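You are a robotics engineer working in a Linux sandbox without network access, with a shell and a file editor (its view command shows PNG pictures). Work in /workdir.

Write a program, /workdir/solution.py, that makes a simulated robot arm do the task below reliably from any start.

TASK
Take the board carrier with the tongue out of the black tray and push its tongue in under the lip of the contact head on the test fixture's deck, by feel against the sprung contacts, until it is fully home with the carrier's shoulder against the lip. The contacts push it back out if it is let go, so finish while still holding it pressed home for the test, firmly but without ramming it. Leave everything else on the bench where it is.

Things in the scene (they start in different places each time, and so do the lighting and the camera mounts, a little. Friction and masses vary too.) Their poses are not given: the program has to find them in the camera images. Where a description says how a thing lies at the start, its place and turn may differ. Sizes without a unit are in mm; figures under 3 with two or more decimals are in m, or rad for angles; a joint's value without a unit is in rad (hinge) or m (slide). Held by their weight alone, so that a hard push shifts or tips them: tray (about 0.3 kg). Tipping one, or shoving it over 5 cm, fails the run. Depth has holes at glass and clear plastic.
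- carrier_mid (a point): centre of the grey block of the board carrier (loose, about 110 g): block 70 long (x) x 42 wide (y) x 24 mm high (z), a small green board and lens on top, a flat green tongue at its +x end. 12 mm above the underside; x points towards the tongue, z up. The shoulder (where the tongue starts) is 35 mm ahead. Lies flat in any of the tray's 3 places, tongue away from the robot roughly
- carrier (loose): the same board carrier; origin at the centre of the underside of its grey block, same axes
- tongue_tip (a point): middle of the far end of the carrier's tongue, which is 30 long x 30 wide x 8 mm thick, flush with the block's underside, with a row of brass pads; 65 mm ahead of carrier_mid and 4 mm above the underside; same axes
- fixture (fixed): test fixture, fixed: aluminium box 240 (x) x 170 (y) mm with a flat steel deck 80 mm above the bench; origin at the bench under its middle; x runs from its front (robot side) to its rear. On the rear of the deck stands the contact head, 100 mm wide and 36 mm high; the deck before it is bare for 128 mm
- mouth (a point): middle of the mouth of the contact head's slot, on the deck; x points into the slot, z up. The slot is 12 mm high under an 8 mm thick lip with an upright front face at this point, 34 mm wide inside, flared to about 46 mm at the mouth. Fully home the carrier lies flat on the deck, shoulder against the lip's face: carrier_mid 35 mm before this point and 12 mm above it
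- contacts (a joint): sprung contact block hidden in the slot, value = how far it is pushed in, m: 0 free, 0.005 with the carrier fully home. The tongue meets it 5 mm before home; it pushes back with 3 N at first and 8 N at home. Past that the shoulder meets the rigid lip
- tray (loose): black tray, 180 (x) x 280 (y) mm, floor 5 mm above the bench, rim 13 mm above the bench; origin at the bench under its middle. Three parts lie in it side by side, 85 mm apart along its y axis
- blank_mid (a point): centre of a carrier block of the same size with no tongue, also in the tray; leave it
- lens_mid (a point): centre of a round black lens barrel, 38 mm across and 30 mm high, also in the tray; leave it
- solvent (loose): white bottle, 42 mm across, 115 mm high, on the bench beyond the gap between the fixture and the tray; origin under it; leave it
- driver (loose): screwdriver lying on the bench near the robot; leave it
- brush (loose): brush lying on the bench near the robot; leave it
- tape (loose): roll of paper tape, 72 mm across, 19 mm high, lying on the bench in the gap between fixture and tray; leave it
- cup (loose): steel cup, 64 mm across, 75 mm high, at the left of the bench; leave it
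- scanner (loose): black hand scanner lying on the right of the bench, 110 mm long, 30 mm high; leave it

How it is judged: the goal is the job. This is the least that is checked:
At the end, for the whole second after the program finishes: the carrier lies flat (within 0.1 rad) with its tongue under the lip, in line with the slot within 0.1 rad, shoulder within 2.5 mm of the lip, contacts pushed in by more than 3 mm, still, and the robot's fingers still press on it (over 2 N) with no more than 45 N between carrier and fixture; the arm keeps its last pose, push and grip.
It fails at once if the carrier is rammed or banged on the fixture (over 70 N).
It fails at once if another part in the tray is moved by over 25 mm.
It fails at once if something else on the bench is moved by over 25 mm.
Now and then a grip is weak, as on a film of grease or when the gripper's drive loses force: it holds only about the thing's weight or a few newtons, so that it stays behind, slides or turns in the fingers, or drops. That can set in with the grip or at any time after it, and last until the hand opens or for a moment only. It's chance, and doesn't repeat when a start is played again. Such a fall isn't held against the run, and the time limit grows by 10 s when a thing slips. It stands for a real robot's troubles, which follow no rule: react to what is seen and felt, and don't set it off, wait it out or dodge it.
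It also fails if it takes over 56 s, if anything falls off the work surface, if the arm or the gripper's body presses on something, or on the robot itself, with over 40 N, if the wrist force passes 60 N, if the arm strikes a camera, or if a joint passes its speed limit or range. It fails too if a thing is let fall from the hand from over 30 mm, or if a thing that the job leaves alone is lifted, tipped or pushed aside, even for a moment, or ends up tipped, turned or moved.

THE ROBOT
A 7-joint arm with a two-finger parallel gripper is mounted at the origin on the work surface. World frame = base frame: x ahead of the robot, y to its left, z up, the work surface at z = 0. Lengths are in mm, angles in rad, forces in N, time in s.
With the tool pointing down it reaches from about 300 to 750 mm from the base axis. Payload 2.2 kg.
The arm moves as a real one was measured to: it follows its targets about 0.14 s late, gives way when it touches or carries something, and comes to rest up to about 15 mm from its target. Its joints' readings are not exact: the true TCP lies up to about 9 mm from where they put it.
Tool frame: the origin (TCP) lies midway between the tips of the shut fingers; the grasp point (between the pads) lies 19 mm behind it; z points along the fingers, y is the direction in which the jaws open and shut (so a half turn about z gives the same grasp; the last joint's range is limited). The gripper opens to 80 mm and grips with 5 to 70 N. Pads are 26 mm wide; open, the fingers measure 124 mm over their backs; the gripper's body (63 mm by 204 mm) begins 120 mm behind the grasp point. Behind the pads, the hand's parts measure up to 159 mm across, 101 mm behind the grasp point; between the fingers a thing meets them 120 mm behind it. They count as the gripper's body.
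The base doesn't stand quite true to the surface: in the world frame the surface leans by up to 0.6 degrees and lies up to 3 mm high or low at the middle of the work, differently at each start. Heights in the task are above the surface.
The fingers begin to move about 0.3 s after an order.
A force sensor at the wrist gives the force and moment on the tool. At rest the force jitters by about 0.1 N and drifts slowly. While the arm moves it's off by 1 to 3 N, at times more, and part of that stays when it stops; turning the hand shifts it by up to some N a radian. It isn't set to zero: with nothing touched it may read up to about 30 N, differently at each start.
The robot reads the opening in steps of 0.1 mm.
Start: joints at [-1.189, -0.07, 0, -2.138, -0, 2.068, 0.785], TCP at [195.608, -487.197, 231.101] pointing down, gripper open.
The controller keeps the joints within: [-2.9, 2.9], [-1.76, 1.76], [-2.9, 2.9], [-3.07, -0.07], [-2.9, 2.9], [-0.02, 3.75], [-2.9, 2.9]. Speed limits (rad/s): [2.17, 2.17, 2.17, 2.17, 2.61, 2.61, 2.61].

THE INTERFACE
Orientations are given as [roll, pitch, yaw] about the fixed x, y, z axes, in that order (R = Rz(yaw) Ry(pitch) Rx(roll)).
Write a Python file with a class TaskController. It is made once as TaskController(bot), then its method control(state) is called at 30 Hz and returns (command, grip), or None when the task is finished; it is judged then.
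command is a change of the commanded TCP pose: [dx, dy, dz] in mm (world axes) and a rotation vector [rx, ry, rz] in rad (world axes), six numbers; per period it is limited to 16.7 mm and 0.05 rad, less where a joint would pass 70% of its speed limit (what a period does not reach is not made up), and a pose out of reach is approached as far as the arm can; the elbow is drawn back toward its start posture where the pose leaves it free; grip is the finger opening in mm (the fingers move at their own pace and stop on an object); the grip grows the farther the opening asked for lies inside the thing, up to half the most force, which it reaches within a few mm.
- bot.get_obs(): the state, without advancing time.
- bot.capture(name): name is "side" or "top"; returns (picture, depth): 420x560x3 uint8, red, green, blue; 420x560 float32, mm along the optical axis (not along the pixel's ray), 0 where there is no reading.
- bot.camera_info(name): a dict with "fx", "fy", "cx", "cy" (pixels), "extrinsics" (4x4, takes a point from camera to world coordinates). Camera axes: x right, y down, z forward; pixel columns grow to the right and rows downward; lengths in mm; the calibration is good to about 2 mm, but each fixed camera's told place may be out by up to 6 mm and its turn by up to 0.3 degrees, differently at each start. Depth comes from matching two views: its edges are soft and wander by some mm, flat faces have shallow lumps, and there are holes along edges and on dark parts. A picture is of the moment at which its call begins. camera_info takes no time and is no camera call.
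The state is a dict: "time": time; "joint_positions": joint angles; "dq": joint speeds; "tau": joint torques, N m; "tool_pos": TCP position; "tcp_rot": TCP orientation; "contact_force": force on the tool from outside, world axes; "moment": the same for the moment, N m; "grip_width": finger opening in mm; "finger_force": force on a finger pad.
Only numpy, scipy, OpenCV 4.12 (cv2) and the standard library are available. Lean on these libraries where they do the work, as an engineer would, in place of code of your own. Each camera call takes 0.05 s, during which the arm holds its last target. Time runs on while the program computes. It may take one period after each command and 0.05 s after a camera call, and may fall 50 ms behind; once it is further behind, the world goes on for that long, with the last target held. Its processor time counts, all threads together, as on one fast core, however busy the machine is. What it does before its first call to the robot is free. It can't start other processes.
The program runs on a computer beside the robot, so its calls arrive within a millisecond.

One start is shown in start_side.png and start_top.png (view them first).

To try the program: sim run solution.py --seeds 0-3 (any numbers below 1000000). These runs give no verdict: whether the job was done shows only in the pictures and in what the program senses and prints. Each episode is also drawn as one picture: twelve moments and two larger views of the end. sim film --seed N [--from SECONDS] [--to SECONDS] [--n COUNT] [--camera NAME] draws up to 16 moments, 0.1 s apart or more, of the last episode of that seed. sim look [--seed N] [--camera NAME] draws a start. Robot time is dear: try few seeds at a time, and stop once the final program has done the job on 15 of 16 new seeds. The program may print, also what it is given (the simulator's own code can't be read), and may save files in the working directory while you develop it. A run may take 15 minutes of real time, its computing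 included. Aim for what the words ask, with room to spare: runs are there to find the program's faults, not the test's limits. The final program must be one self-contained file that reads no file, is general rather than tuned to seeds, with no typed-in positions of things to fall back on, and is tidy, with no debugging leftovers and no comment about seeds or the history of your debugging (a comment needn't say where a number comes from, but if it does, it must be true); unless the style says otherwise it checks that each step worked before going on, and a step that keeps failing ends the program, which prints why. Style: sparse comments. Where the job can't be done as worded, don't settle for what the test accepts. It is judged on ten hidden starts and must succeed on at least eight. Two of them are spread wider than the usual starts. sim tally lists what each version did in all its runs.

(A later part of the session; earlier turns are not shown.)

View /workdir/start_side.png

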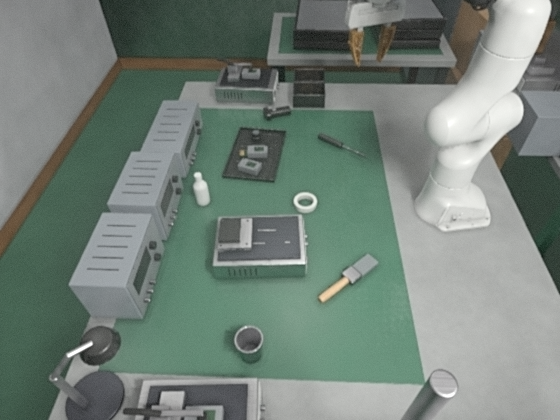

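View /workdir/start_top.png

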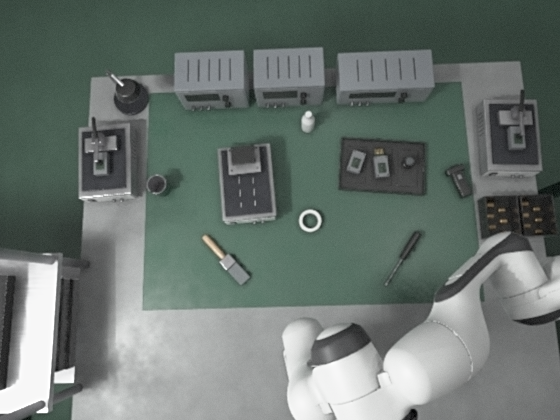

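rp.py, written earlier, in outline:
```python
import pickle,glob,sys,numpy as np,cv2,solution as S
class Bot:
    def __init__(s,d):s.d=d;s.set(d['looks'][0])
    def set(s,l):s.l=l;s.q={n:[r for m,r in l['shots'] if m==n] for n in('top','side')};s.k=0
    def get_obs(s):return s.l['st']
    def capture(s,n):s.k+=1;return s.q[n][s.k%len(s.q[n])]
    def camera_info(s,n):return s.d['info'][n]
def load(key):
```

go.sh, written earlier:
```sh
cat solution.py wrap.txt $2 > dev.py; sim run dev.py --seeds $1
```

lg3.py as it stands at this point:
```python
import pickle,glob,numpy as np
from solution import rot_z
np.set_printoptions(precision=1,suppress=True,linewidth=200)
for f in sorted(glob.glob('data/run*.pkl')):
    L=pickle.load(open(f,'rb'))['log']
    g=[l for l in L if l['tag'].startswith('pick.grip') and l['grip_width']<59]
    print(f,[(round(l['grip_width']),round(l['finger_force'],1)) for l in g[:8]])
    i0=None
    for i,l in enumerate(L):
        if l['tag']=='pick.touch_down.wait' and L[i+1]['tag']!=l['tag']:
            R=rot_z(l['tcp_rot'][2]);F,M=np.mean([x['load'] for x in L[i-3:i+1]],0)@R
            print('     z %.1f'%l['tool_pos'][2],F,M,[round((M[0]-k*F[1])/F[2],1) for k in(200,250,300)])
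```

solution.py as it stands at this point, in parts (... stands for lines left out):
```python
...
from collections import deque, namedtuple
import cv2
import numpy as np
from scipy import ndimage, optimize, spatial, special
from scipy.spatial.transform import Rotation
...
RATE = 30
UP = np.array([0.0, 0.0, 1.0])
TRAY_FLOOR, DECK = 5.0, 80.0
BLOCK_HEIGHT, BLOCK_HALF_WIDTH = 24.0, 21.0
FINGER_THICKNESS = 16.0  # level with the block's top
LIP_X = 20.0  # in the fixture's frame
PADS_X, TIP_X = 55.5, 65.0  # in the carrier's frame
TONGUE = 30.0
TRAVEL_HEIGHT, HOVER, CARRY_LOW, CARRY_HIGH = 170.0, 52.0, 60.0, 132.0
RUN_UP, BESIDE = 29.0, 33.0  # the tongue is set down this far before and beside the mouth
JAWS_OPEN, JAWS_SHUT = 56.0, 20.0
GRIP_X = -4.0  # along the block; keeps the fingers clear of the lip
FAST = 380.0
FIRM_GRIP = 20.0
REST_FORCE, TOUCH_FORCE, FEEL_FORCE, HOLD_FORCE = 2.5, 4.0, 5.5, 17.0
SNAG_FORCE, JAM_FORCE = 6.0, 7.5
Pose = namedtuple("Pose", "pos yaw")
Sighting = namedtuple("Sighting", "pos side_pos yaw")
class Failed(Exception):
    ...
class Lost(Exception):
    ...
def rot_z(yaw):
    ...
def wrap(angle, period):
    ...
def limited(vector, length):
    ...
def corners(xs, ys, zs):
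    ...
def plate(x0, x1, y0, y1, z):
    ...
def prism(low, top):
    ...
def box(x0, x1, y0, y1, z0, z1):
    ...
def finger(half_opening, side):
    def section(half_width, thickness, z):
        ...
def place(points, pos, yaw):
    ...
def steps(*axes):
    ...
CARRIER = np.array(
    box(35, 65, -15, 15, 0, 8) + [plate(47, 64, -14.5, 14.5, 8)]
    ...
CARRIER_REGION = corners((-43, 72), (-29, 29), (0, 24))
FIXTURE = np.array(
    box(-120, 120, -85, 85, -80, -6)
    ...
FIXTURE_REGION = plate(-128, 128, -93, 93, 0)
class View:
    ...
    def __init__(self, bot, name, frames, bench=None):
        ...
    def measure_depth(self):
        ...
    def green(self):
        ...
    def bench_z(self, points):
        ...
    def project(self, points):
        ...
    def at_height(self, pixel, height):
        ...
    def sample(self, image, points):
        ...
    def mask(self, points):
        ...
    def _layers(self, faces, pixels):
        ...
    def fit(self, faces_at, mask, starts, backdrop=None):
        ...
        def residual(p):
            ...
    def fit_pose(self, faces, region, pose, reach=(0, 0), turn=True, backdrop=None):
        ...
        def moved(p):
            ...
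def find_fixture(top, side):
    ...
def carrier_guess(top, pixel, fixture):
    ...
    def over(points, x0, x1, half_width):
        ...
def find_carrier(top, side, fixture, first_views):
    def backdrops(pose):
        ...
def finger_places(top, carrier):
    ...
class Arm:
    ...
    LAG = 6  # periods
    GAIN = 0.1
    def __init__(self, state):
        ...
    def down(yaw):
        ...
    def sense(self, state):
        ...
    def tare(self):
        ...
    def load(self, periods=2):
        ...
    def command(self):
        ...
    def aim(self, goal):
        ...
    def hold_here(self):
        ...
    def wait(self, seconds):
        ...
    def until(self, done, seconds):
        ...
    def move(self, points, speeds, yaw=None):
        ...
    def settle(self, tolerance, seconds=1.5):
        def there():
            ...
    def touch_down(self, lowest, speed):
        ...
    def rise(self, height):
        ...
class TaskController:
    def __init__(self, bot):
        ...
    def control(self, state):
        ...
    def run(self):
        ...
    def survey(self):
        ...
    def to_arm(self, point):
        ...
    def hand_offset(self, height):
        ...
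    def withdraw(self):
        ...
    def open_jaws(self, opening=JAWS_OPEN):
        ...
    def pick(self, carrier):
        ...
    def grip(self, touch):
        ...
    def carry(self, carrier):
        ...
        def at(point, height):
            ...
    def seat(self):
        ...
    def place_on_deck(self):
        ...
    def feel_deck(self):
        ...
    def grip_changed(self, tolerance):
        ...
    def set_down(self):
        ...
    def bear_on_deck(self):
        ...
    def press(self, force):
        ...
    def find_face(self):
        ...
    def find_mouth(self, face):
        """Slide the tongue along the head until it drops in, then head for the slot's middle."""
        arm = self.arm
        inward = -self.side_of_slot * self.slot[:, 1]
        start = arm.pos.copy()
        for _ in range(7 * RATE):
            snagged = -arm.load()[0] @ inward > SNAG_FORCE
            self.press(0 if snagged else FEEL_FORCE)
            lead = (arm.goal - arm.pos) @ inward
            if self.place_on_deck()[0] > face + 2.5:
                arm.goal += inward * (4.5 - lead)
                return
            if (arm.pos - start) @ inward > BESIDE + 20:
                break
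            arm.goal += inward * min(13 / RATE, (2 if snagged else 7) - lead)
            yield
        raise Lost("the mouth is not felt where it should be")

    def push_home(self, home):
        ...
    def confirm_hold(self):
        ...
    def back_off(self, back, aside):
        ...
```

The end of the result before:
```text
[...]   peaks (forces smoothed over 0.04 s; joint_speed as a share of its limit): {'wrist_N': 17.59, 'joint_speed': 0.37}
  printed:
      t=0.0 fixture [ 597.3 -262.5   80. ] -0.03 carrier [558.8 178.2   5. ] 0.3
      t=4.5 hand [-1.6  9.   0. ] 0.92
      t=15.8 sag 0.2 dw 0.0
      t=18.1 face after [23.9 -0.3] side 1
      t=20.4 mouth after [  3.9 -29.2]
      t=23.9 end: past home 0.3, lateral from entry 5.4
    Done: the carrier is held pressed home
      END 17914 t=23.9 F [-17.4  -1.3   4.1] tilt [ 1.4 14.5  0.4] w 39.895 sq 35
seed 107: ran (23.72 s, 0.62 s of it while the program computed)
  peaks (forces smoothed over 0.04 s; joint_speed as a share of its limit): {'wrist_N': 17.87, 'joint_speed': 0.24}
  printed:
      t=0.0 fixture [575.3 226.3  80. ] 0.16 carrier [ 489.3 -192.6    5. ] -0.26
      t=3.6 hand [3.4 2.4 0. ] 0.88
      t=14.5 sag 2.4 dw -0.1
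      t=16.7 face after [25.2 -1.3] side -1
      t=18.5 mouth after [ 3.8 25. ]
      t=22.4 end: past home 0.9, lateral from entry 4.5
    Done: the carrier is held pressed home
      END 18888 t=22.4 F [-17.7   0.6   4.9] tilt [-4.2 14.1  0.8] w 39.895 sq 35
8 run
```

```bash
cd /workdir; sed -i 's/@ inward > BESIDE + 20/@ inward > BESIDE + 28/' solution.py
python3 - <<'E'
s=open('/workdir/wrap.txt').read()
s=s.replace("            _pk.dump(dict(","            _pk.dump(dict(end=[s.bot.capture('top') for _ in range(3)],")
open('/workdir/wrap.txt','w').write(s)
E
cat > inj2.txt <<'E'

_T2=TaskController
class TaskController(_T2):
    n=0;m=0
    def hand_offset(s,h):
        r=super().hand_offset(h);s.n+=1
        return r+[0,24,0] if s.n==1 else r
    def grip_changed(s,tol):
        s.m+=1
        return s.m==1 or super().grip_changed(tol)
E
sh go.sh 108-109 inj2.txt | grep -v "^seed.*drawn"; sh go.sh 110-115 | grep -v "^seed.*drawn"
cat > mv.py <<'E'
from rp import *
for f in sorted(glob.glob('data/run*.pkl')):
    d=pickle.load(open(f,'rb'))
    if 'end' not in d:continue
    d,b,c=load(f[8:-4]);V=c.top;k=c.k;A=V.rgb.mean(2);B=np.mean([a for a,_ in d['end']],0,dtype='f4').mean(2)
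    m=(V.height>17)&(V.height<45)|(V.depths.max(0)==0);from scipy import ndimage as ni
    L,n=ni.label(ni.binary_opening(m,iterations=2));out=[]
    for i in range(1,n+1):
        v,u=np.nonzero(L==i);p=V.at_height(np.array([u.mean(),v.mean()]),25)
        if 55<np.linalg.norm((p-k.pos)[:2])<190 and 40<len(u)<500:
            u,v=int(u.mean()),int(v.mean());r=13 if len(np.nonzero(L==i)[0])>180 else 8
            try:cc,W=cv2.findTransformECC(A[v-r:v+r,u-r:u+r].copy(),B[v-r:v+r,u-r:u+r].copy(),np.eye(2,3,dtype='f4'),cv2.MOTION_EUCLIDEAN);out.append('%.1fmm %.2frad cc%.2f'%(3.2*np.linalg.norm(W@[r,r,1]-[r,r]),W[1,0],cc))
            except Exception:out.append('hidden')
    g=[l for l in d['log'] if l['tag'].startswith('pick.grip') and l['finger_force']>.05 and 'rise' not in l['tag']]
    print(f,out,'first pad contact at',g[0]['grip_width'])
E
OPENBLAS_NUM_THREADS=1 python3 mv.py; cat solution.py
```

```text
seed 108: ran (32.64 s, 0.42 s of it while the program computed)
  peaks (forces smoothed over 0.04 s; joint_speed as a share of its limit): {'wrist_N': 17.97, 'joint_speed': 0.3}
  printed:
      t=0.0 fixture [588.9 240.   80. ] -0.1 carrier [ 602.5 -138.1    5. ] 0.06
      t=3.7 hand [5.5 2.1 0. ] 0.92
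      t=14.6 sag 0.5 dw 0.0
    The carrier has moved in the fingers; gripping again on the deck
      t=16.8 sag -5.5 dw 16.1
      t=19.1 sag -1.0 dw -0.4
    The carrier has moved in the fingers; gripping again on the deck
      t=21.5 sag -4.2 dw 16.0
      t=23.5 sag -0.1 dw 0.0
      t=25.8 face after [27.1  0.6] side -1
      t=27.6 mouth after [ 2.7 21.4]
      t=31.2 end: past home 0.9, lateral from entry 4.7
    Done: the carrier is held pressed home
      END 19625 t=31.2 F [-17.7   0.9   4.8] tilt [-2.7 13.5  1.1] w 39.592 sq 35
seed 109: ran (40.03 s, 0.31 s of it while the program computed)
  peaks (forces smoothed over 0.04 s; joint_speed as a share of its limit): {'wrist_N': 18.01, 'joint_speed': 0.5}
  printed:
      t=0.0 fixture [ 566.4 -251.7   80. ] -0.12 carrier [464.  392.8   5. ] 0.53
      t=4.6 hand [ 19.2 -18.6   0. ] 0.89
    A finger landed on the block; aiming again
      t=9.2 hand [-11.    4.3   0. ] 0.92
      t=20.9 sag 0.0 dw 0.0
    The carrier has moved in the fingers; gripping again on the deck
      t=23.1 sag -3.2 dw 16.1
      t=25.0 sag -4.4 dw 1.9
    The carrier has moved in the fingers; gripping again on the deck
      t=26.8 sag -5.2 dw 16.1
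      t=29.3 sag -0.2 dw 0.0
      t=32.0 face after [32.9 -0.3] side 1
      t=34.9 mouth after [  3.3 -33.1]
      t=38.6 end: past home 0.1, lateral from entry 6.0
    Done: the carrier is held pressed home
      END 19019 t=38.6 F [-17.6  -2.    4.7] tilt [ 3.4 13.5 -0.8] w 39.592 sq 35
2 run
seed 110: stopped at 12.93 s: the force at the wrist passed 60 N (12.93 s, 0.42 s of it while the program computed)
  peaks (forces smoothed over 0.04 s; joint_speed as a share of its limit): {'wrist_N': 60.56, 'joint_speed': 0.48}
  printed:
      t=0.0 fixture [ 540.8 -198.8   80. ] 0.01 carrier [578.1 323.2   5. ] -0.31
      t=4.8 hand [ 1.2 -3.   0. ] 0.92
seed 111: ran (24.16 s, 0.71 s of it while the program computed)
  peaks (forces smoothed over 0.04 s; joint_speed as a share of its limit): {'wrist_N': 18.5, 'joint_speed': 0.29}
  printed:
      t=0.0 fixture [542.4 199.6  80. ] 0.11 carrier [ 476.8 -330.7    5. ] -0.08
      t=3.4 hand [8.8 5.  0. ] 0.89
      t=14.5 sag 0.8 dw 0.0
      t=16.8 face after [27.  -0.5] side -1
      t=19.0 mouth after [ 2.7 25.1]
      t=22.7 end: past home 0.7, lateral from entry 5.6
    Done: the carrier is held pressed home
      END 22099 t=22.7 F [-17.6   1.9   5.2] tilt [-3.4 13.8  0. ] w 39.895 sq 35
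seed 112: ran (24.0 s, 0.78 s of it while the program computed)
  peaks (forces smoothed over 0.04 s; joint_speed as a share of its limit): {'wrist_N': 16.7, 'joint_speed': 0.34}
  printed:
      t=0.0 fixture [535.  261.5  80. ] -0.34 carrier [ 528.2 -121.5    5. ] 0.25
      t=4.0 hand [-4.8 -1.8  0. ] 0.87
      t=14.7 sag 1.0 dw 0.0
      t=17.2 face after [35.2 -2.2] side -1
      t=18.9 mouth after [ 2.8 22.5]
      t=22.6 end: past home 0.7, lateral from entry 5.2
    Done: the carrier is held pressed home
      END 17612 t=22.6 F [-16.4   2.    3.4] tilt [ 0.5 11.7  2.2] w 39.895 sq 35
seed 113: ran (22.7 s, 0.78 s of it while the program computed)
  peaks (forces smoothed over 0.04 s; joint_speed as a share of its limit): {'wrist_N': 17.64, 'joint_speed': 0.24}
  printed:
      t=0.0 fixture [537.5 203.3  80. ] 0.07 carrier [ 528.3 -113.9    5. ] -0.29
      t=3.8 hand [3.8 2.3 0. ] 0.95
      t=13.4 sag 0.8 dw 0.0
      t=15.7 face after [27.2 -0.3] side -1
      t=17.5 mouth after [ 3.3 21. ]
      t=21.1 end: past home 0.6, lateral from entry 4.6
    Done: the carrier is held pressed home
      END 19519 t=21.1 F [-17.6   0.8   5.1] tilt [-3.2 14.   1.3] w 39.895 sq 35
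seed 114: ran (24.54 s, 0.46 s of it while the program computed)
  peaks (forces smoothed over 0.04 s; joint_speed as a share of its limit): {'wrist_N': 17.65, 'joint_speed': 0.35}
  printed:
      t=0.0 fixture [ 567.9 -223.6   80. ] 0.15 carrier [564.9 111.3   5. ] 0.05
      t=4.1 hand [ 0.1 -2.8  0. ] 0.78
      t=15.3 sag 0.6 dw 0.0
      t=17.4 face after [24.2  0.9] side 1
      t=19.5 mouth after [  3.7 -26.8]
      t=23.1 end: past home 0.0, lateral from entry 5.8
    Done: the carrier is held pressed home
      END 21032 t=23.1 F [-17.2  -2.    3.7] tilt [-0.6 12.8  0.3] w 39.895 sq 35
seed 115: ran (25.64 s, 0.29 s of it while the program computed)
  peaks (forces smoothed over 0.04 s; joint_speed as a share of its limit): {'wrist_N': 17.0, 'joint_speed': 0.36}
  printed:
      t=0.0 fixture [ 529.9 -259.9   80. ] 0.22 carrier [461.8 157.5   5. ] -0.33
      t=4.0 hand [ 2.5 -5.6  0. ] 0.97
      t=15.4 sag 0.6 dw 0.0
      t=17.7 face after [22.8  3. ] side 1
      t=20.6 mouth after [  3.9 -34.1]
      t=24.2 end: past home -0.3, lateral from entry 5.9
    Done: the carrier is held pressed home
      END 18751 t=24.2 F [-16.3  -2.6   3.3] tilt [-0.6 11.8  0.2] w 39.491 sq 35
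6 run
data/run17612.pkl ['0.4mm 0.01rad cc0.99', '0.2mm -0.02rad cc0.99'] first pad contact at 53.53
data/run18751.pkl ['0.5mm -0.01rad cc0.99', '0.4mm -0.01rad cc0.99'] first pad contact at 41.208
data/run19019.pkl ['0.6mm -0.01rad cc0.98', '0.6mm -0.05rad cc0.94', '0.5mm 0.02rad cc0.97'] first pad contact at 45.147
data/run19519.pkl ['0.2mm 0.00rad cc0.98', '0.7mm 0.01rad cc0.98'] first pad contact at 52.823
data/run19625.pkl ['0.6mm 0.01rad cc0.99', '0.4mm 0.01rad cc0.99'] first pad contact at 59.791999999999994
data/run21032.pkl ['0.3mm -0.01rad cc1.00', '0.1mm 0.00rad cc1.00'] first pad contact at 40.4
data/run22099.pkl ['0.0mm -0.00rad cc1.00', '1.2mm 0.51rad cc0.95', '0.8mm 0.02rad cc0.92', '3.7mm 0.00rad cc0.94'] first pad contact at 42.016
"""Take the tongued board carrier from the tray and hold it pressed home in the test fixture.

Poses come from fitting flat-faced models to the pictures. The hand hides the slot, so the
mouth is found by feel: the tongue touches the head beside it and slides along until it drops in.
Lengths are in mm. Heights in a View are above the bench.
"""
from collections import deque, namedtuple

import cv2
import numpy as np
from scipy import ndimage, optimize, spatial, special
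from scipy.spatial.transform import Rotation

cv2.setNumThreads(1)

RATE = 30
UP = np.array([0.0, 0.0, 1.0])

TRAY_FLOOR, DECK = 5.0, 80.0
BLOCK_HEIGHT, BLOCK_HALF_WIDTH = 24.0, 21.0
FINGER_THICKNESS = 16.0  # level with the block's top
LIP_X = 20.0  # in the fixture's frame
PADS_X, TIP_X = 55.5, 65.0  # in the carrier's frame
TONGUE = 30.0

TRAVEL_HEIGHT, HOVER, CARRY_LOW, CARRY_HIGH = 170.0, 52.0, 60.0, 132.0
RUN_UP, BESIDE = 29.0, 33.0  # the tongue is set down this far before and beside the mouth
JAWS_OPEN, JAWS_SHUT = 56.0, 20.0
GRIP_X = -4.0  # along the block; keeps the fingers clear of the lip
FAST = 380.0
FIRM_GRIP = 20.0
REST_FORCE, TOUCH_FORCE, FEEL_FORCE, HOLD_FORCE = 2.5, 4.0, 5.5, 17.0
SNAG_FORCE, JAM_FORCE = 6.0, 7.5

Pose = namedtuple("Pose", "pos yaw")
Sighting = namedtuple("Sighting", "pos side_pos yaw")


class Failed(Exception):
    """The job cannot go on."""


class Lost(Exception):
    """The carrier has to be found and picked again."""


def rot_z(yaw):
    return Rotation.from_rotvec(yaw * UP).as_matrix()


def wrap(angle, period):
    return (angle + period / 2) % period - period / 2


def limited(vector, length):
    return vector / max(1, np.linalg.norm(vector) / length)


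def corners(xs, ys, zs):
    return np.array([[x, y, z] for x in xs for y in ys for z in zs], float)


def plate(x0, x1, y0, y1, z):
    return np.array([[x0, y0, z], [x1, y0, z], [x1, y1, z], [x0, y1, z]], float)


def prism(low, top):
    return [np.array([low[i - 1], low[i], top[i], top[i - 1]]) for i in range(4)] + [top]


def box(x0, x1, y0, y1, z0, z1):
    return prism(plate(x0, x1, y0, y1, z0), plate(x0, x1, y0, y1, z1))


def finger(half_opening, side):
    def section(half_width, thickness, z):
        ys = sorted(side * (half_opening + t) for t in (1, thickness))
        return plate(-half_width, half_width, *ys, z)

    return np.array(prism(section(13, 7, 0), section(17.5, 34, 70))[:4])


def place(points, pos, yaw):
    return pos + points @ rot_z(yaw).T


def steps(*axes):
    return np.stack(np.meshgrid(*axes), -1).reshape(-1, len(axes)).astype(float)


# Faces are listed in painting order. The fixture's origin is taken on its deck.
CARRIER = np.array(
    box(35, 65, -15, 15, 0, 8) + [plate(47, 64, -14.5, 14.5, 8)]
    + box(-35, 35, -21, 21, 0, 24) + [plate(-22, 11.5, -12.3, 12.3, 25)])
CARRIER_REGION = corners((-43, 72), (-29, 29), (0, 24))
FIXTURE = np.array(
    box(-120, 120, -85, 85, -80, -6)
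    + [plate(-107, 109, -74, 74, 0), plate(-81, 12, -23, -21, 0), plate(-81, 12, 21, 23, 0)]
    + box(20, 107, -50, 50, 0, 20.5) + box(49, 107, -39, 39, 20.5, 35))
FIXTURE_REGION = plate(-128, 128, -93, 93, 0)


class View:
    """A few averaged frames of one camera, with the bench plane as that camera sees it."""

    def __init__(self, bot, name, frames, bench=None):
        shots = [bot.capture(name) for _ in range(frames)]
        info = bot.camera_info(name)
        self.focal = np.array([info["fx"], info["fy"]])
        self.centre = np.array([info["cx"], info["cy"]])
        extrinsics = np.asarray(info["extrinsics"])
        self.rot, self.origin = extrinsics[:3, :3], extrinsics[:3, 3]
        self.rgb = np.mean([rgb for rgb, _ in shots], axis=0, dtype=np.float32)
        self.tones = np.sqrt(cv2.GaussianBlur(self.rgb, (0, 0), 0.6))
        self.depths = np.array([depth for _, depth in shots])
        self.bench = bench

    def measure_depth(self):
        depth = self.depths.sum(0) / np.maximum((self.depths > 0).sum(0), 1)
        v, u = np.indices(depth.shape)
        rays = np.dstack([(np.dstack([u, v]) - self.centre) / self.focal, np.ones(depth.shape)])
        self.points = self.origin + rays * depth[..., None] @ self.rot.T
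        x, y, z = np.moveaxis(self.points, -1, 0)
        self.in_reach = (depth > 0) & (x > 250) & (x < 775) & (np.abs(y) < 500)
        if self.bench is None:
            mat = self.in_reach & (np.abs(z) < 25) & self.green()
            p = self.points[ndimage.binary_erosion(mat, iterations=3)]
            if len(p) < 1000:
                raise Failed("the bench mat is not in view")
            self.bench = np.linalg.lstsq(np.c_[p[:, :2], np.ones(len(p))], p[:, 2], rcond=None)[0]
        self.height = np.where(depth > 0, z - self.bench_z(self.points), 0)
        return self

    def green(self):
        return self.rgb[..., 1] > 1.15 * self.rgb[..., 0]

    def bench_z(self, points):
        return points[..., :2] @ self.bench[:2] + self.bench[2]

    def project(self, points):
        q = (points + self.bench_z(points)[..., None] * UP - self.origin) @ self.rot
        return q[..., :2] / q[..., 2:] * self.focal + self.centre

    def at_height(self, pixel, height):
        ray = self.rot @ np.append((pixel - self.centre) / self.focal, 1)
        normal = np.append(-self.bench[:2], 1)
        p = self.origin + ray * (height + self.bench[2] - normal @ self.origin) / (normal @ ray)
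        return np.append(p[:2], height)

    def sample(self, image, points):
        u, v = np.moveaxis(self.project(points), -1, 0)
        return ndimage.map_coordinates(image, [v, u], output=float, order=0, mode="nearest")

    def mask(self, points):
        mask = np.zeros(self.rgb.shape[:2], np.uint8)
        hull = cv2.convexHull(np.round(self.project(points)).astype(np.int32))
        return cv2.fillConvexPoly(mask, hull, 1) > 0

    def _layers(self, faces, pixels):
        """Share of each pixel that each face covers, and last the share left uncovered."""
        quads = self.project(faces)
        edges = np.roll(quads, -1, 1) - quads
        facing = edges[:, 0, 0] * edges[:, 1, 1] < edges[:, 0, 1] * edges[:, 1, 0]
        quads, edges = quads[facing], edges[facing]
        normals = edges[..., ::-1] * [1, -1] / np.linalg.norm(edges, axis=-1, keepdims=True)
        inside = normals @ pixels - (normals * quads).sum(-1, keepdims=True)
        soft = special.expit(2 * inside.astype(np.float32))
        covers = (soft[:, :2] + soft[:, 2:] - 1).clip(0).prod(1)
        free, layers = np.ones(pixels.shape[1]), []
        for cover in covers[::-1]:
            layers.append(cover * free)
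            free = free * (1 - cover)
        return layers + [free]

    def fit(self, faces_at, mask, starts, backdrop=None):
        """Parameters at which faces_at() best explains the masked pixels, and the share explained.

        Face colours are solved for, so lighting matters little. The fine fit begins at the best
        of starts. backdrop is an earlier view of what lies behind the faces.
        """
        v, u = np.nonzero(mask)
        if len(u) < 40:
            return starts[0], 0.0
        pixels, seen = np.array([u, v], float), self.tones[v, u]

        def residual(p):
            layers = self._layers(faces_at(p), pixels)
            if backdrop is not None:
                layers += list(layers[-1] * backdrop.tones[v, u].T)
            a = np.array(layers)
            colours = np.linalg.solve(a @ a.T + 1e-3 * np.eye(len(a)), a @ seen)
            return (a.T @ colours - seen).ravel()

        params = min(starts, key=lambda p: np.square(residual(p)).sum())
        step = optimize.least_squares(
            lambda d: residual(params + d), np.zeros_like(params),
            jac=lambda d: optimize.approx_fprime(params + d, residual, 0.05),
            x_scale=3, ftol=1e-3, max_nfev=12)
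        return params + step.x, 1 - step.fun.var() / seen.var(0).mean()

    def fit_pose(self, faces, region, pose, reach=(0, 0), turn=True, backdrop=None):
        """Refine a pose, first scanning reach mm each way in x and y."""
        def moved(p):
            return Pose(pose.pos + [p[0], p[1], 0], pose.yaw + (p[2] / 50 if turn else 0))

        for rx, ry in (reach, (0, 0)):
            axes = [np.arange(-rx, rx + 1, 6), np.arange(-ry, ry + 1, 6)] + [[0]] * turn
            mask = self.mask(place(region, *pose))
            params, score = self.fit(lambda p: place(faces, *moved(p)), mask, steps(*axes), backdrop)
            pose = moved(params)
        return pose, score


def find_fixture(top, side):
    raised = ndimage.binary_fill_holes(top.in_reach & (top.height > 55) & (top.height < 135))
    disc = cv2.getStructuringElement(cv2.MORPH_ELLIPSE, (19, 19))
    labels, count = ndimage.label(cv2.morphologyEx(raised.astype(np.uint8), cv2.MORPH_OPEN, disc))
    if not count:
        raise Lost("no fixture in view")
    body = (labels == 1 + np.argmax(np.bincount(labels.ravel())[1:])) & top.in_reach
    (x, y), (a, b), angle = cv2.minAreaRect(top.points[body][:, :2].astype(np.float32))
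    yaw = wrap(np.radians(angle + (0 if a > b else 90)), np.pi)
< truncated lines 328-511 >
...he way up
        self.aim(np.append(self.goal[:2], height))
        self.servo = np.eye(3)
        yield from self.wait(0.2)
        yield from self.until(lambda: self.pos[2] > height - 1.5, 1.5)


class TaskController:
    def __init__(self, bot):
        self.bot = bot
        self.arm = Arm(bot.get_obs())
        self.park = Pose(self.arm.pos.copy(), self.arm.yaw)
        self.fixture = None
        self.holding = False
        self.job = self.run()

    def control(self, state):
        self.arm.sense(state)
        try:
            if self.holding and self.arm.opening < JAWS_SHUT + 3:
                self.holding = False
                self.job.throw(Lost("the carrier left the fingers"))
            else:
                next(self.job)
        except StopIteration:
            return None
        except Failed as why:
            print(f"Stopped: {why}")
            return None
        return self.arm.command()

    def run(self):
        for attempt in range(4):
            try:
                if attempt:
                    yield from self.withdraw()
                carrier = self.survey()
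                yield from self.pick(carrier)
                yield from self.carry(carrier)
                yield from self.seat()
                print("Done: the carrier is held pressed home")
                return
            except Lost as why:
                print(f"Attempt {attempt + 1} failed: {why}")
        raise Failed("four attempts failed")

    # Looking

    def survey(self):
        if self.fixture is None:
            self.top, self.side = (View(self.bot, name, 3).measure_depth() for name in ("top", "side"))
            self.first_views = self.top, self.side
            self.fixture = find_fixture(self.top, self.side)
            self.slot = rot_z(self.fixture.yaw)
            self.lean = (self.top.bench[:2] + self.side.bench[:2]) / 2
            # The bench's lean is measured well, its level is not: most of that reading is camera error.
            self.middle = np.append(self.top.points[self.top.in_reach][:, :2].mean(0), 0)
            self.level = 0.15 * (self.top.bench_z(self.middle) + self.side.bench_z(self.middle))
        else:
            self.top = View(self.bot, "top", 3, self.top.bench).measure_depth()
            self.side = View(self.bot, "side", 3, self.side.bench)
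        return find_carrier(self.top, self.side, self.fixture, self.first_views)

    def to_arm(self, point):
        return point + (self.level + (point - self.middle)[:2] @ self.lean) * UP

    def hand_offset(self, height):
        """Where the side camera sees the empty hand, less where the arm reports it; None if unclear."""
        view = View(self.bot, "side", 2, self.side.bench)
        tcp = np.append(self.arm.pos[:2], height)
        rot = self.arm.rot.as_matrix() @ np.diag([1, -1, -1])
        half = self.arm.opening / 2
        tips, body = corners((-36, 36), (-58, 58), (-8, 40)), corners((-36, 36), (-110, 110), (130, 230))
        roots = [corners((-26, 26), (s * (half - 3), s * (half + 44)), (68, 130)) for s in (-1, 1)]
        mask = view.mask(tcp + tips @ rot.T)
        for cover in [body] + roots:
            mask &= ~view.mask(tcp + cover @ rot.T)
        near = 1 if rot[:, 1] @ (view.origin - tcp) > 0 else -1
        faces = tcp + np.concatenate([finger(half, s) for s in (-near, near)]) @ rot.T
        starts = steps(np.arange(-16, 17, 4), np.arange(-18, 19, 6))
        p, score = view.fit(lambda p: faces + [p[0], p[1], 0], mask, starts, self.side)
        return np.append(p, 0) if score > 0.6 and np.linalg.norm(p) < 28 else None

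    # Picking and carrying

    def withdraw(self):
        arm = self.arm
        self.holding = False
        if arm.opening > JAWS_SHUT + 3:
            yield from self.open_jaws()
        arm.jaws = JAWS_OPEN
        if np.linalg.norm(arm.goal - self.park.pos) > 1:
            yield from arm.move([np.append(arm.goal[:2], TRAVEL_HEIGHT)], 250)
            yield from arm.move([self.park.pos], FAST, self.park.yaw)

    def open_jaws(self, opening=JAWS_OPEN):
        self.holding = False
        self.arm.jaws = opening
        if not (yield from self.arm.until(lambda: self.arm.opening > opening - 3, 1.5)):
            raise Failed("the fingers do not open")

    def pick(self, carrier):
        arm = self.arm
        left, right = finger_places(self.top, carrier)
        arm.jaws = left + right
        floor = self.to_arm(place(np.array([GRIP_X, (left - right) / 2, 0]), carrier.pos, carrier.yaw))
        sight = np.append((carrier.pos - self.side.origin)[:2], 0)
        sight /= np.linalg.norm(sight)
        # Turn the way that keeps the last joint within its range.
        mid_range = np.arctan2(floor[1], floor[0]) + np.pi / 4
        yaw = mid_range + np.clip(wrap(carrier.yaw - mid_range, 2 * np.pi), -2.7, 2.7)
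        # Seen along the jaws, one finger hides the other.
        skew = wrap(yaw + np.pi / 2 - np.arctan2(sight[1], sight[0]), np.pi)
        towards = np.sign(skew) if abs(yaw - mid_range) < 2.2 else np.sign(mid_range - yaw)
        look_yaw = yaw + towards * max(0.45 - abs(skew), 0)

        hover = floor + HOVER * UP
        above = np.append(floor[:2], max(TRAVEL_HEIGHT, hover[2] + 60))
        yield from arm.move([above, hover + 30 * UP, hover], (FAST, 250, 90), look_yaw)
        doubt = 0.4  # along the line of sight a height error looks like a shift
        for _ in range(3):
            yield from arm.settle(5)
            offset = self.hand_offset(carrier.pos[2] + arm.pos[2] - floor[2])
            fix = np.zeros(3) if offset is None else carrier.side_pos - offset - carrier.pos
            hover = floor + HOVER * UP + fix - doubt * (fix @ sight) * sight
            yield from arm.move([hover], 100, yaw)
            yield from arm.settle(2)
            touch = yield from arm.touch_down(floor[2] - 18, 32)
            if touch is None:
                raise Lost("no floor under the carrier")
            if touch < floor[2] + 15:
                return (yield from self.grip(touch))
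            print("A finger landed on the block; aiming again")
            floor[2], doubt = touch - BLOCK_HEIGHT, 0
            yield from arm.rise(touch + 15)
            arm.jaws += 4
            yield from arm.move([np.append(hover[:2], floor[2] + HOVER)], 100, look_yaw)
        raise Lost("the fingers do not pass beside the block")

    def grip(self, touch):
        arm = self.arm
        yield from arm.rise(touch + 4)
        arm.servo, opening = np.zeros((3, 3)), arm.jaws
        for _ in range(3):
            arm.jaws = JAWS_SHUT
            firm = yield from arm.until(lambda: arm.squeeze > FIRM_GRIP, 1.2)
            yield from arm.wait(0.15)
            if firm and 37 < arm.opening < 45:
                self.holding = True
                self.grip_pos, self.grip_opening = arm.pos.copy(), arm.opening
                arm.hold_here()
                return
            print(f"Poor grip ({arm.opening:.0f} mm, {arm.squeeze:.0f} N); closing again")
            yield from self.open_jaws(opening)
        raise Lost("no firm grip on the block")

    def carry(self, carrier):
        arm = self.arm
        self.side_of_slot = 1 if (carrier.pos - self.fixture.pos) @ self.slot[:, 1] > 0 else -1
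        start = self.fixture.pos + self.slot @ [LIP_X - RUN_UP - TIP_X, self.side_of_slot * BESIDE, 0]
        base = self.grip_pos[2] - carrier.pos[2]
        self.deck_z = base + DECK + (start - carrier.pos)[:2] @ self.lean
        if carrier.pos[2] == DECK:
            start[:2] += (self.grip_pos - carrier.pos)[:2]

        def at(point, height):
            return np.append(point[:2], self.deck_z + height - DECK)

        # Stay low over the bench, where the way is free, and climb in time to clear the fixture.
        way = (self.grip_pos - start) * [1, 1, 0]
        foot, crest = (start + limited(way, reach) for reach in (300, 200))
        tall = self.top.points[self.top.in_reach & (self.top.height > CARRY_LOW - 12)]
        gaps = spatial.distance.cdist(np.linspace(self.grip_pos, crest, 20)[:, :2], tall[:, :2])
        low = CARRY_LOW if (gaps < 95).sum() < 20 else CARRY_HIGH
        yield from arm.move([at(self.grip_pos, low)], 150)
        if not (yield from arm.until(lambda: arm.pos[2] > arm.goal[2] - 14, 1)):
            raise Failed("the carrier does not lift")
        path = [at(foot, low), at(crest, CARRY_HIGH), at(start, CARRY_HIGH), at(start, DECK + 28)]
        yield from arm.move(path, (300, 300, 260, 50), self.fixture.yaw)
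        yield from arm.settle(3, 1)

    # Seating

    def seat(self):
        yield from self.set_down()
        face = None
        try:
            face = yield from self.find_face()
            yield from self.find_mouth(face)
            yield from self.push_home(face + TONGUE)
        except Lost:
            # Draw the tongue out first, or the contacts would shoot the carrier out when let go.
            inside = 0 if face is None else np.clip(self.place_on_deck()[0] - face, 0, TONGUE)
            yield from self.back_off(inside + 10, 0)
            raise

    def place_on_deck(self):
        return self.arm.pos @ self.slot[:, :2]

    def feel_deck(self):
        touch = yield from self.arm.touch_down(self.deck_z - 25, 22)
        if touch is None:
            raise Lost("the deck is not felt where it should be")
        return touch

    def grip_changed(self, tolerance):
        """The pads sink in further or less far when the block moves between them."""
        return self.arm.squeeze < FIRM_GRIP or abs(self.arm.opening - self.grip_opening) > tolerance

    def set_down(self):
        arm = self.arm
        for _ in range(3):
            touch = yield from self.feel_deck()
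            if touch > self.deck_z + 18:
                raise Lost("the carrier hangs from the fingers")
            if abs(touch - self.deck_z) < 4.5 and not self.grip_changed(0.35):
                self.deck_z = touch
                self.free_trims = arm.trim.copy(), arm.turn_trim.copy()
                self.trail = deque(maxlen=8)
                return
            print("The carrier has moved in the fingers; gripping again on the deck")
            yield from self.open_jaws()
            yield from arm.rise(touch + 2)
            yield from self.grip((yield from self.feel_deck()))
            self.deck_z = self.grip_pos[2]
        raise Lost("the carrier keeps moving in the fingers")

    def bear_on_deck(self):
        lifted = self.arm.pos[2] > self.deck_z + 1.5
        excess = -2 if lifted else self.arm.load()[0][2] - REST_FORCE
        self.arm.goal[2] += np.clip(0.08 * excess, -0.4, 0.4)

    def press(self, force):
        """One period of pushing towards the slot. Returns the recent travel and least push."""
        arm = self.arm
        if self.grip_changed(1.2):
            raise Lost("the grip gave way")
        push = -arm.load()[0] @ self.slot[:, 0]
        arm.servo = np.outer(self.slot[:, 1], self.slot[:, 1])
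        arm.goal += self.slot[:, 0] * np.clip(4 * (force - push), -22, 22) / RATE
        self.bear_on_deck()
        self.trail.append((self.place_on_deck()[0], push))
        places, pushes = np.transpose(self.trail)
        return np.ptp(places), pushes.min()

    def find_face(self):
        """Bring the tongue against the head beside the mouth; returns the TCP's place there."""
        start = self.place_on_deck()[0]
        for _ in range(6 * RATE):
            travel, push = self.press(FEEL_FORCE + 3.5)
            if push > FEEL_FORCE and travel < 0.5:
                return self.place_on_deck()[0]
            if self.place_on_deck()[0] > start + RUN_UP + 24:
                break
            yield
        raise Lost("the head is not felt where it should be")

    def find_mouth(self, face):
        """Slide the tongue along the head until it drops in, then head for the slot's middle."""
        arm = self.arm
        inward = -self.side_of_slot * self.slot[:, 1]
        start = arm.pos.copy()
        for _ in range(7 * RATE):
            snagged = -arm.load()[0] @ inward > SNAG_FORCE
            self.press(0 if snagged else FEEL_FORCE)
            lead = (arm.goal - arm.pos) @ inward
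            if self.place_on_deck()[0] > face + 2.5:
                arm.goal += inward * (4.5 - lead)
                return
            if (arm.pos - start) @ inward > BESIDE + 28:
                break
            arm.goal += inward * min(13 / RATE, (2 if snagged else 7) - lead)
            yield
        raise Lost("the mouth is not felt where it should be")

    def push_home(self, home):
        arm = self.arm
        spring_met, catches = None, 0
        for _ in range(14 * RATE):
            short = home - self.place_on_deck()[0]
            travel, push = self.press(JAM_FORCE + 3 if short > 8 else HOLD_FORCE + 1)
            (fx, fy, _), (_, _, mz) = arm.load(4) @ self.slot
            arm.goal += self.slot[:, 1] * 0.06 * (fy - np.clip(fy, -1.5, 1.5))
            if spring_met is None and short < 8 and -fx > TOUCH_FORCE:
                spring_met = short
            if short < -4.5:
                raise Lost("the fingers slid along the block")
            if short > 8 and push > JAM_FORCE and travel < 0.5:
                catches += 1
                if catches > 3:
                    raise Lost("the tongue keeps catching in the slot")
                print(f"The tongue caught {short:.0f} mm before home; moving over")
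                caught_at = (TIP_X * fy - mz) / fx
                yield from self.back_off(3, -3 * np.sign(caught_at))
            elif spring_met is not None and push > HOLD_FORCE - 1.5 and travel < 0.2:
                if short > 1.5 or spring_met - short < 1.8:
                    raise Lost("the carrier stopped short of home")
                return (yield from self.confirm_hold())
            yield
        raise Lost("the push does not come to a firm stop")

    def confirm_hold(self):
        arm = self.arm
        arm.trimming = False
        before = arm.pos.copy()
        yield from arm.wait(0.4)
        push = -arm.load(6)[0] @ self.slot[:, 0]
        if np.linalg.norm(arm.pos - before) > 1 or push < HOLD_FORCE - 4 or self.grip_changed(1.2):
            raise Lost("the push did not hold")

    def back_off(self, back, aside):
        """Take out the stretch that pushing put into the arm, and slide over the deck."""
        arm = self.arm
        arm.aim(np.append(arm.pos[:2], arm.goal[2]))
        arm.trim[:2], arm.turn_trim = self.free_trims[0][:2], self.free_trims[1].copy()
        arm.servo, arm.trimming = np.diag([1.0, 1.0, 0.0]), True
        point = (arm.pos + self.slot @ [-back, aside, 0])[:2]
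        for period in range(2 * RATE):
            arm.goal[:2] += limited(point - arm.goal[:2], 1.5)
            self.bear_on_deck()
            yield
            if period > 10 and np.linalg.norm(point - arm.pos[:2]) < 1.5 + 0.1 * back:
                break
        self.trail.clear()
```

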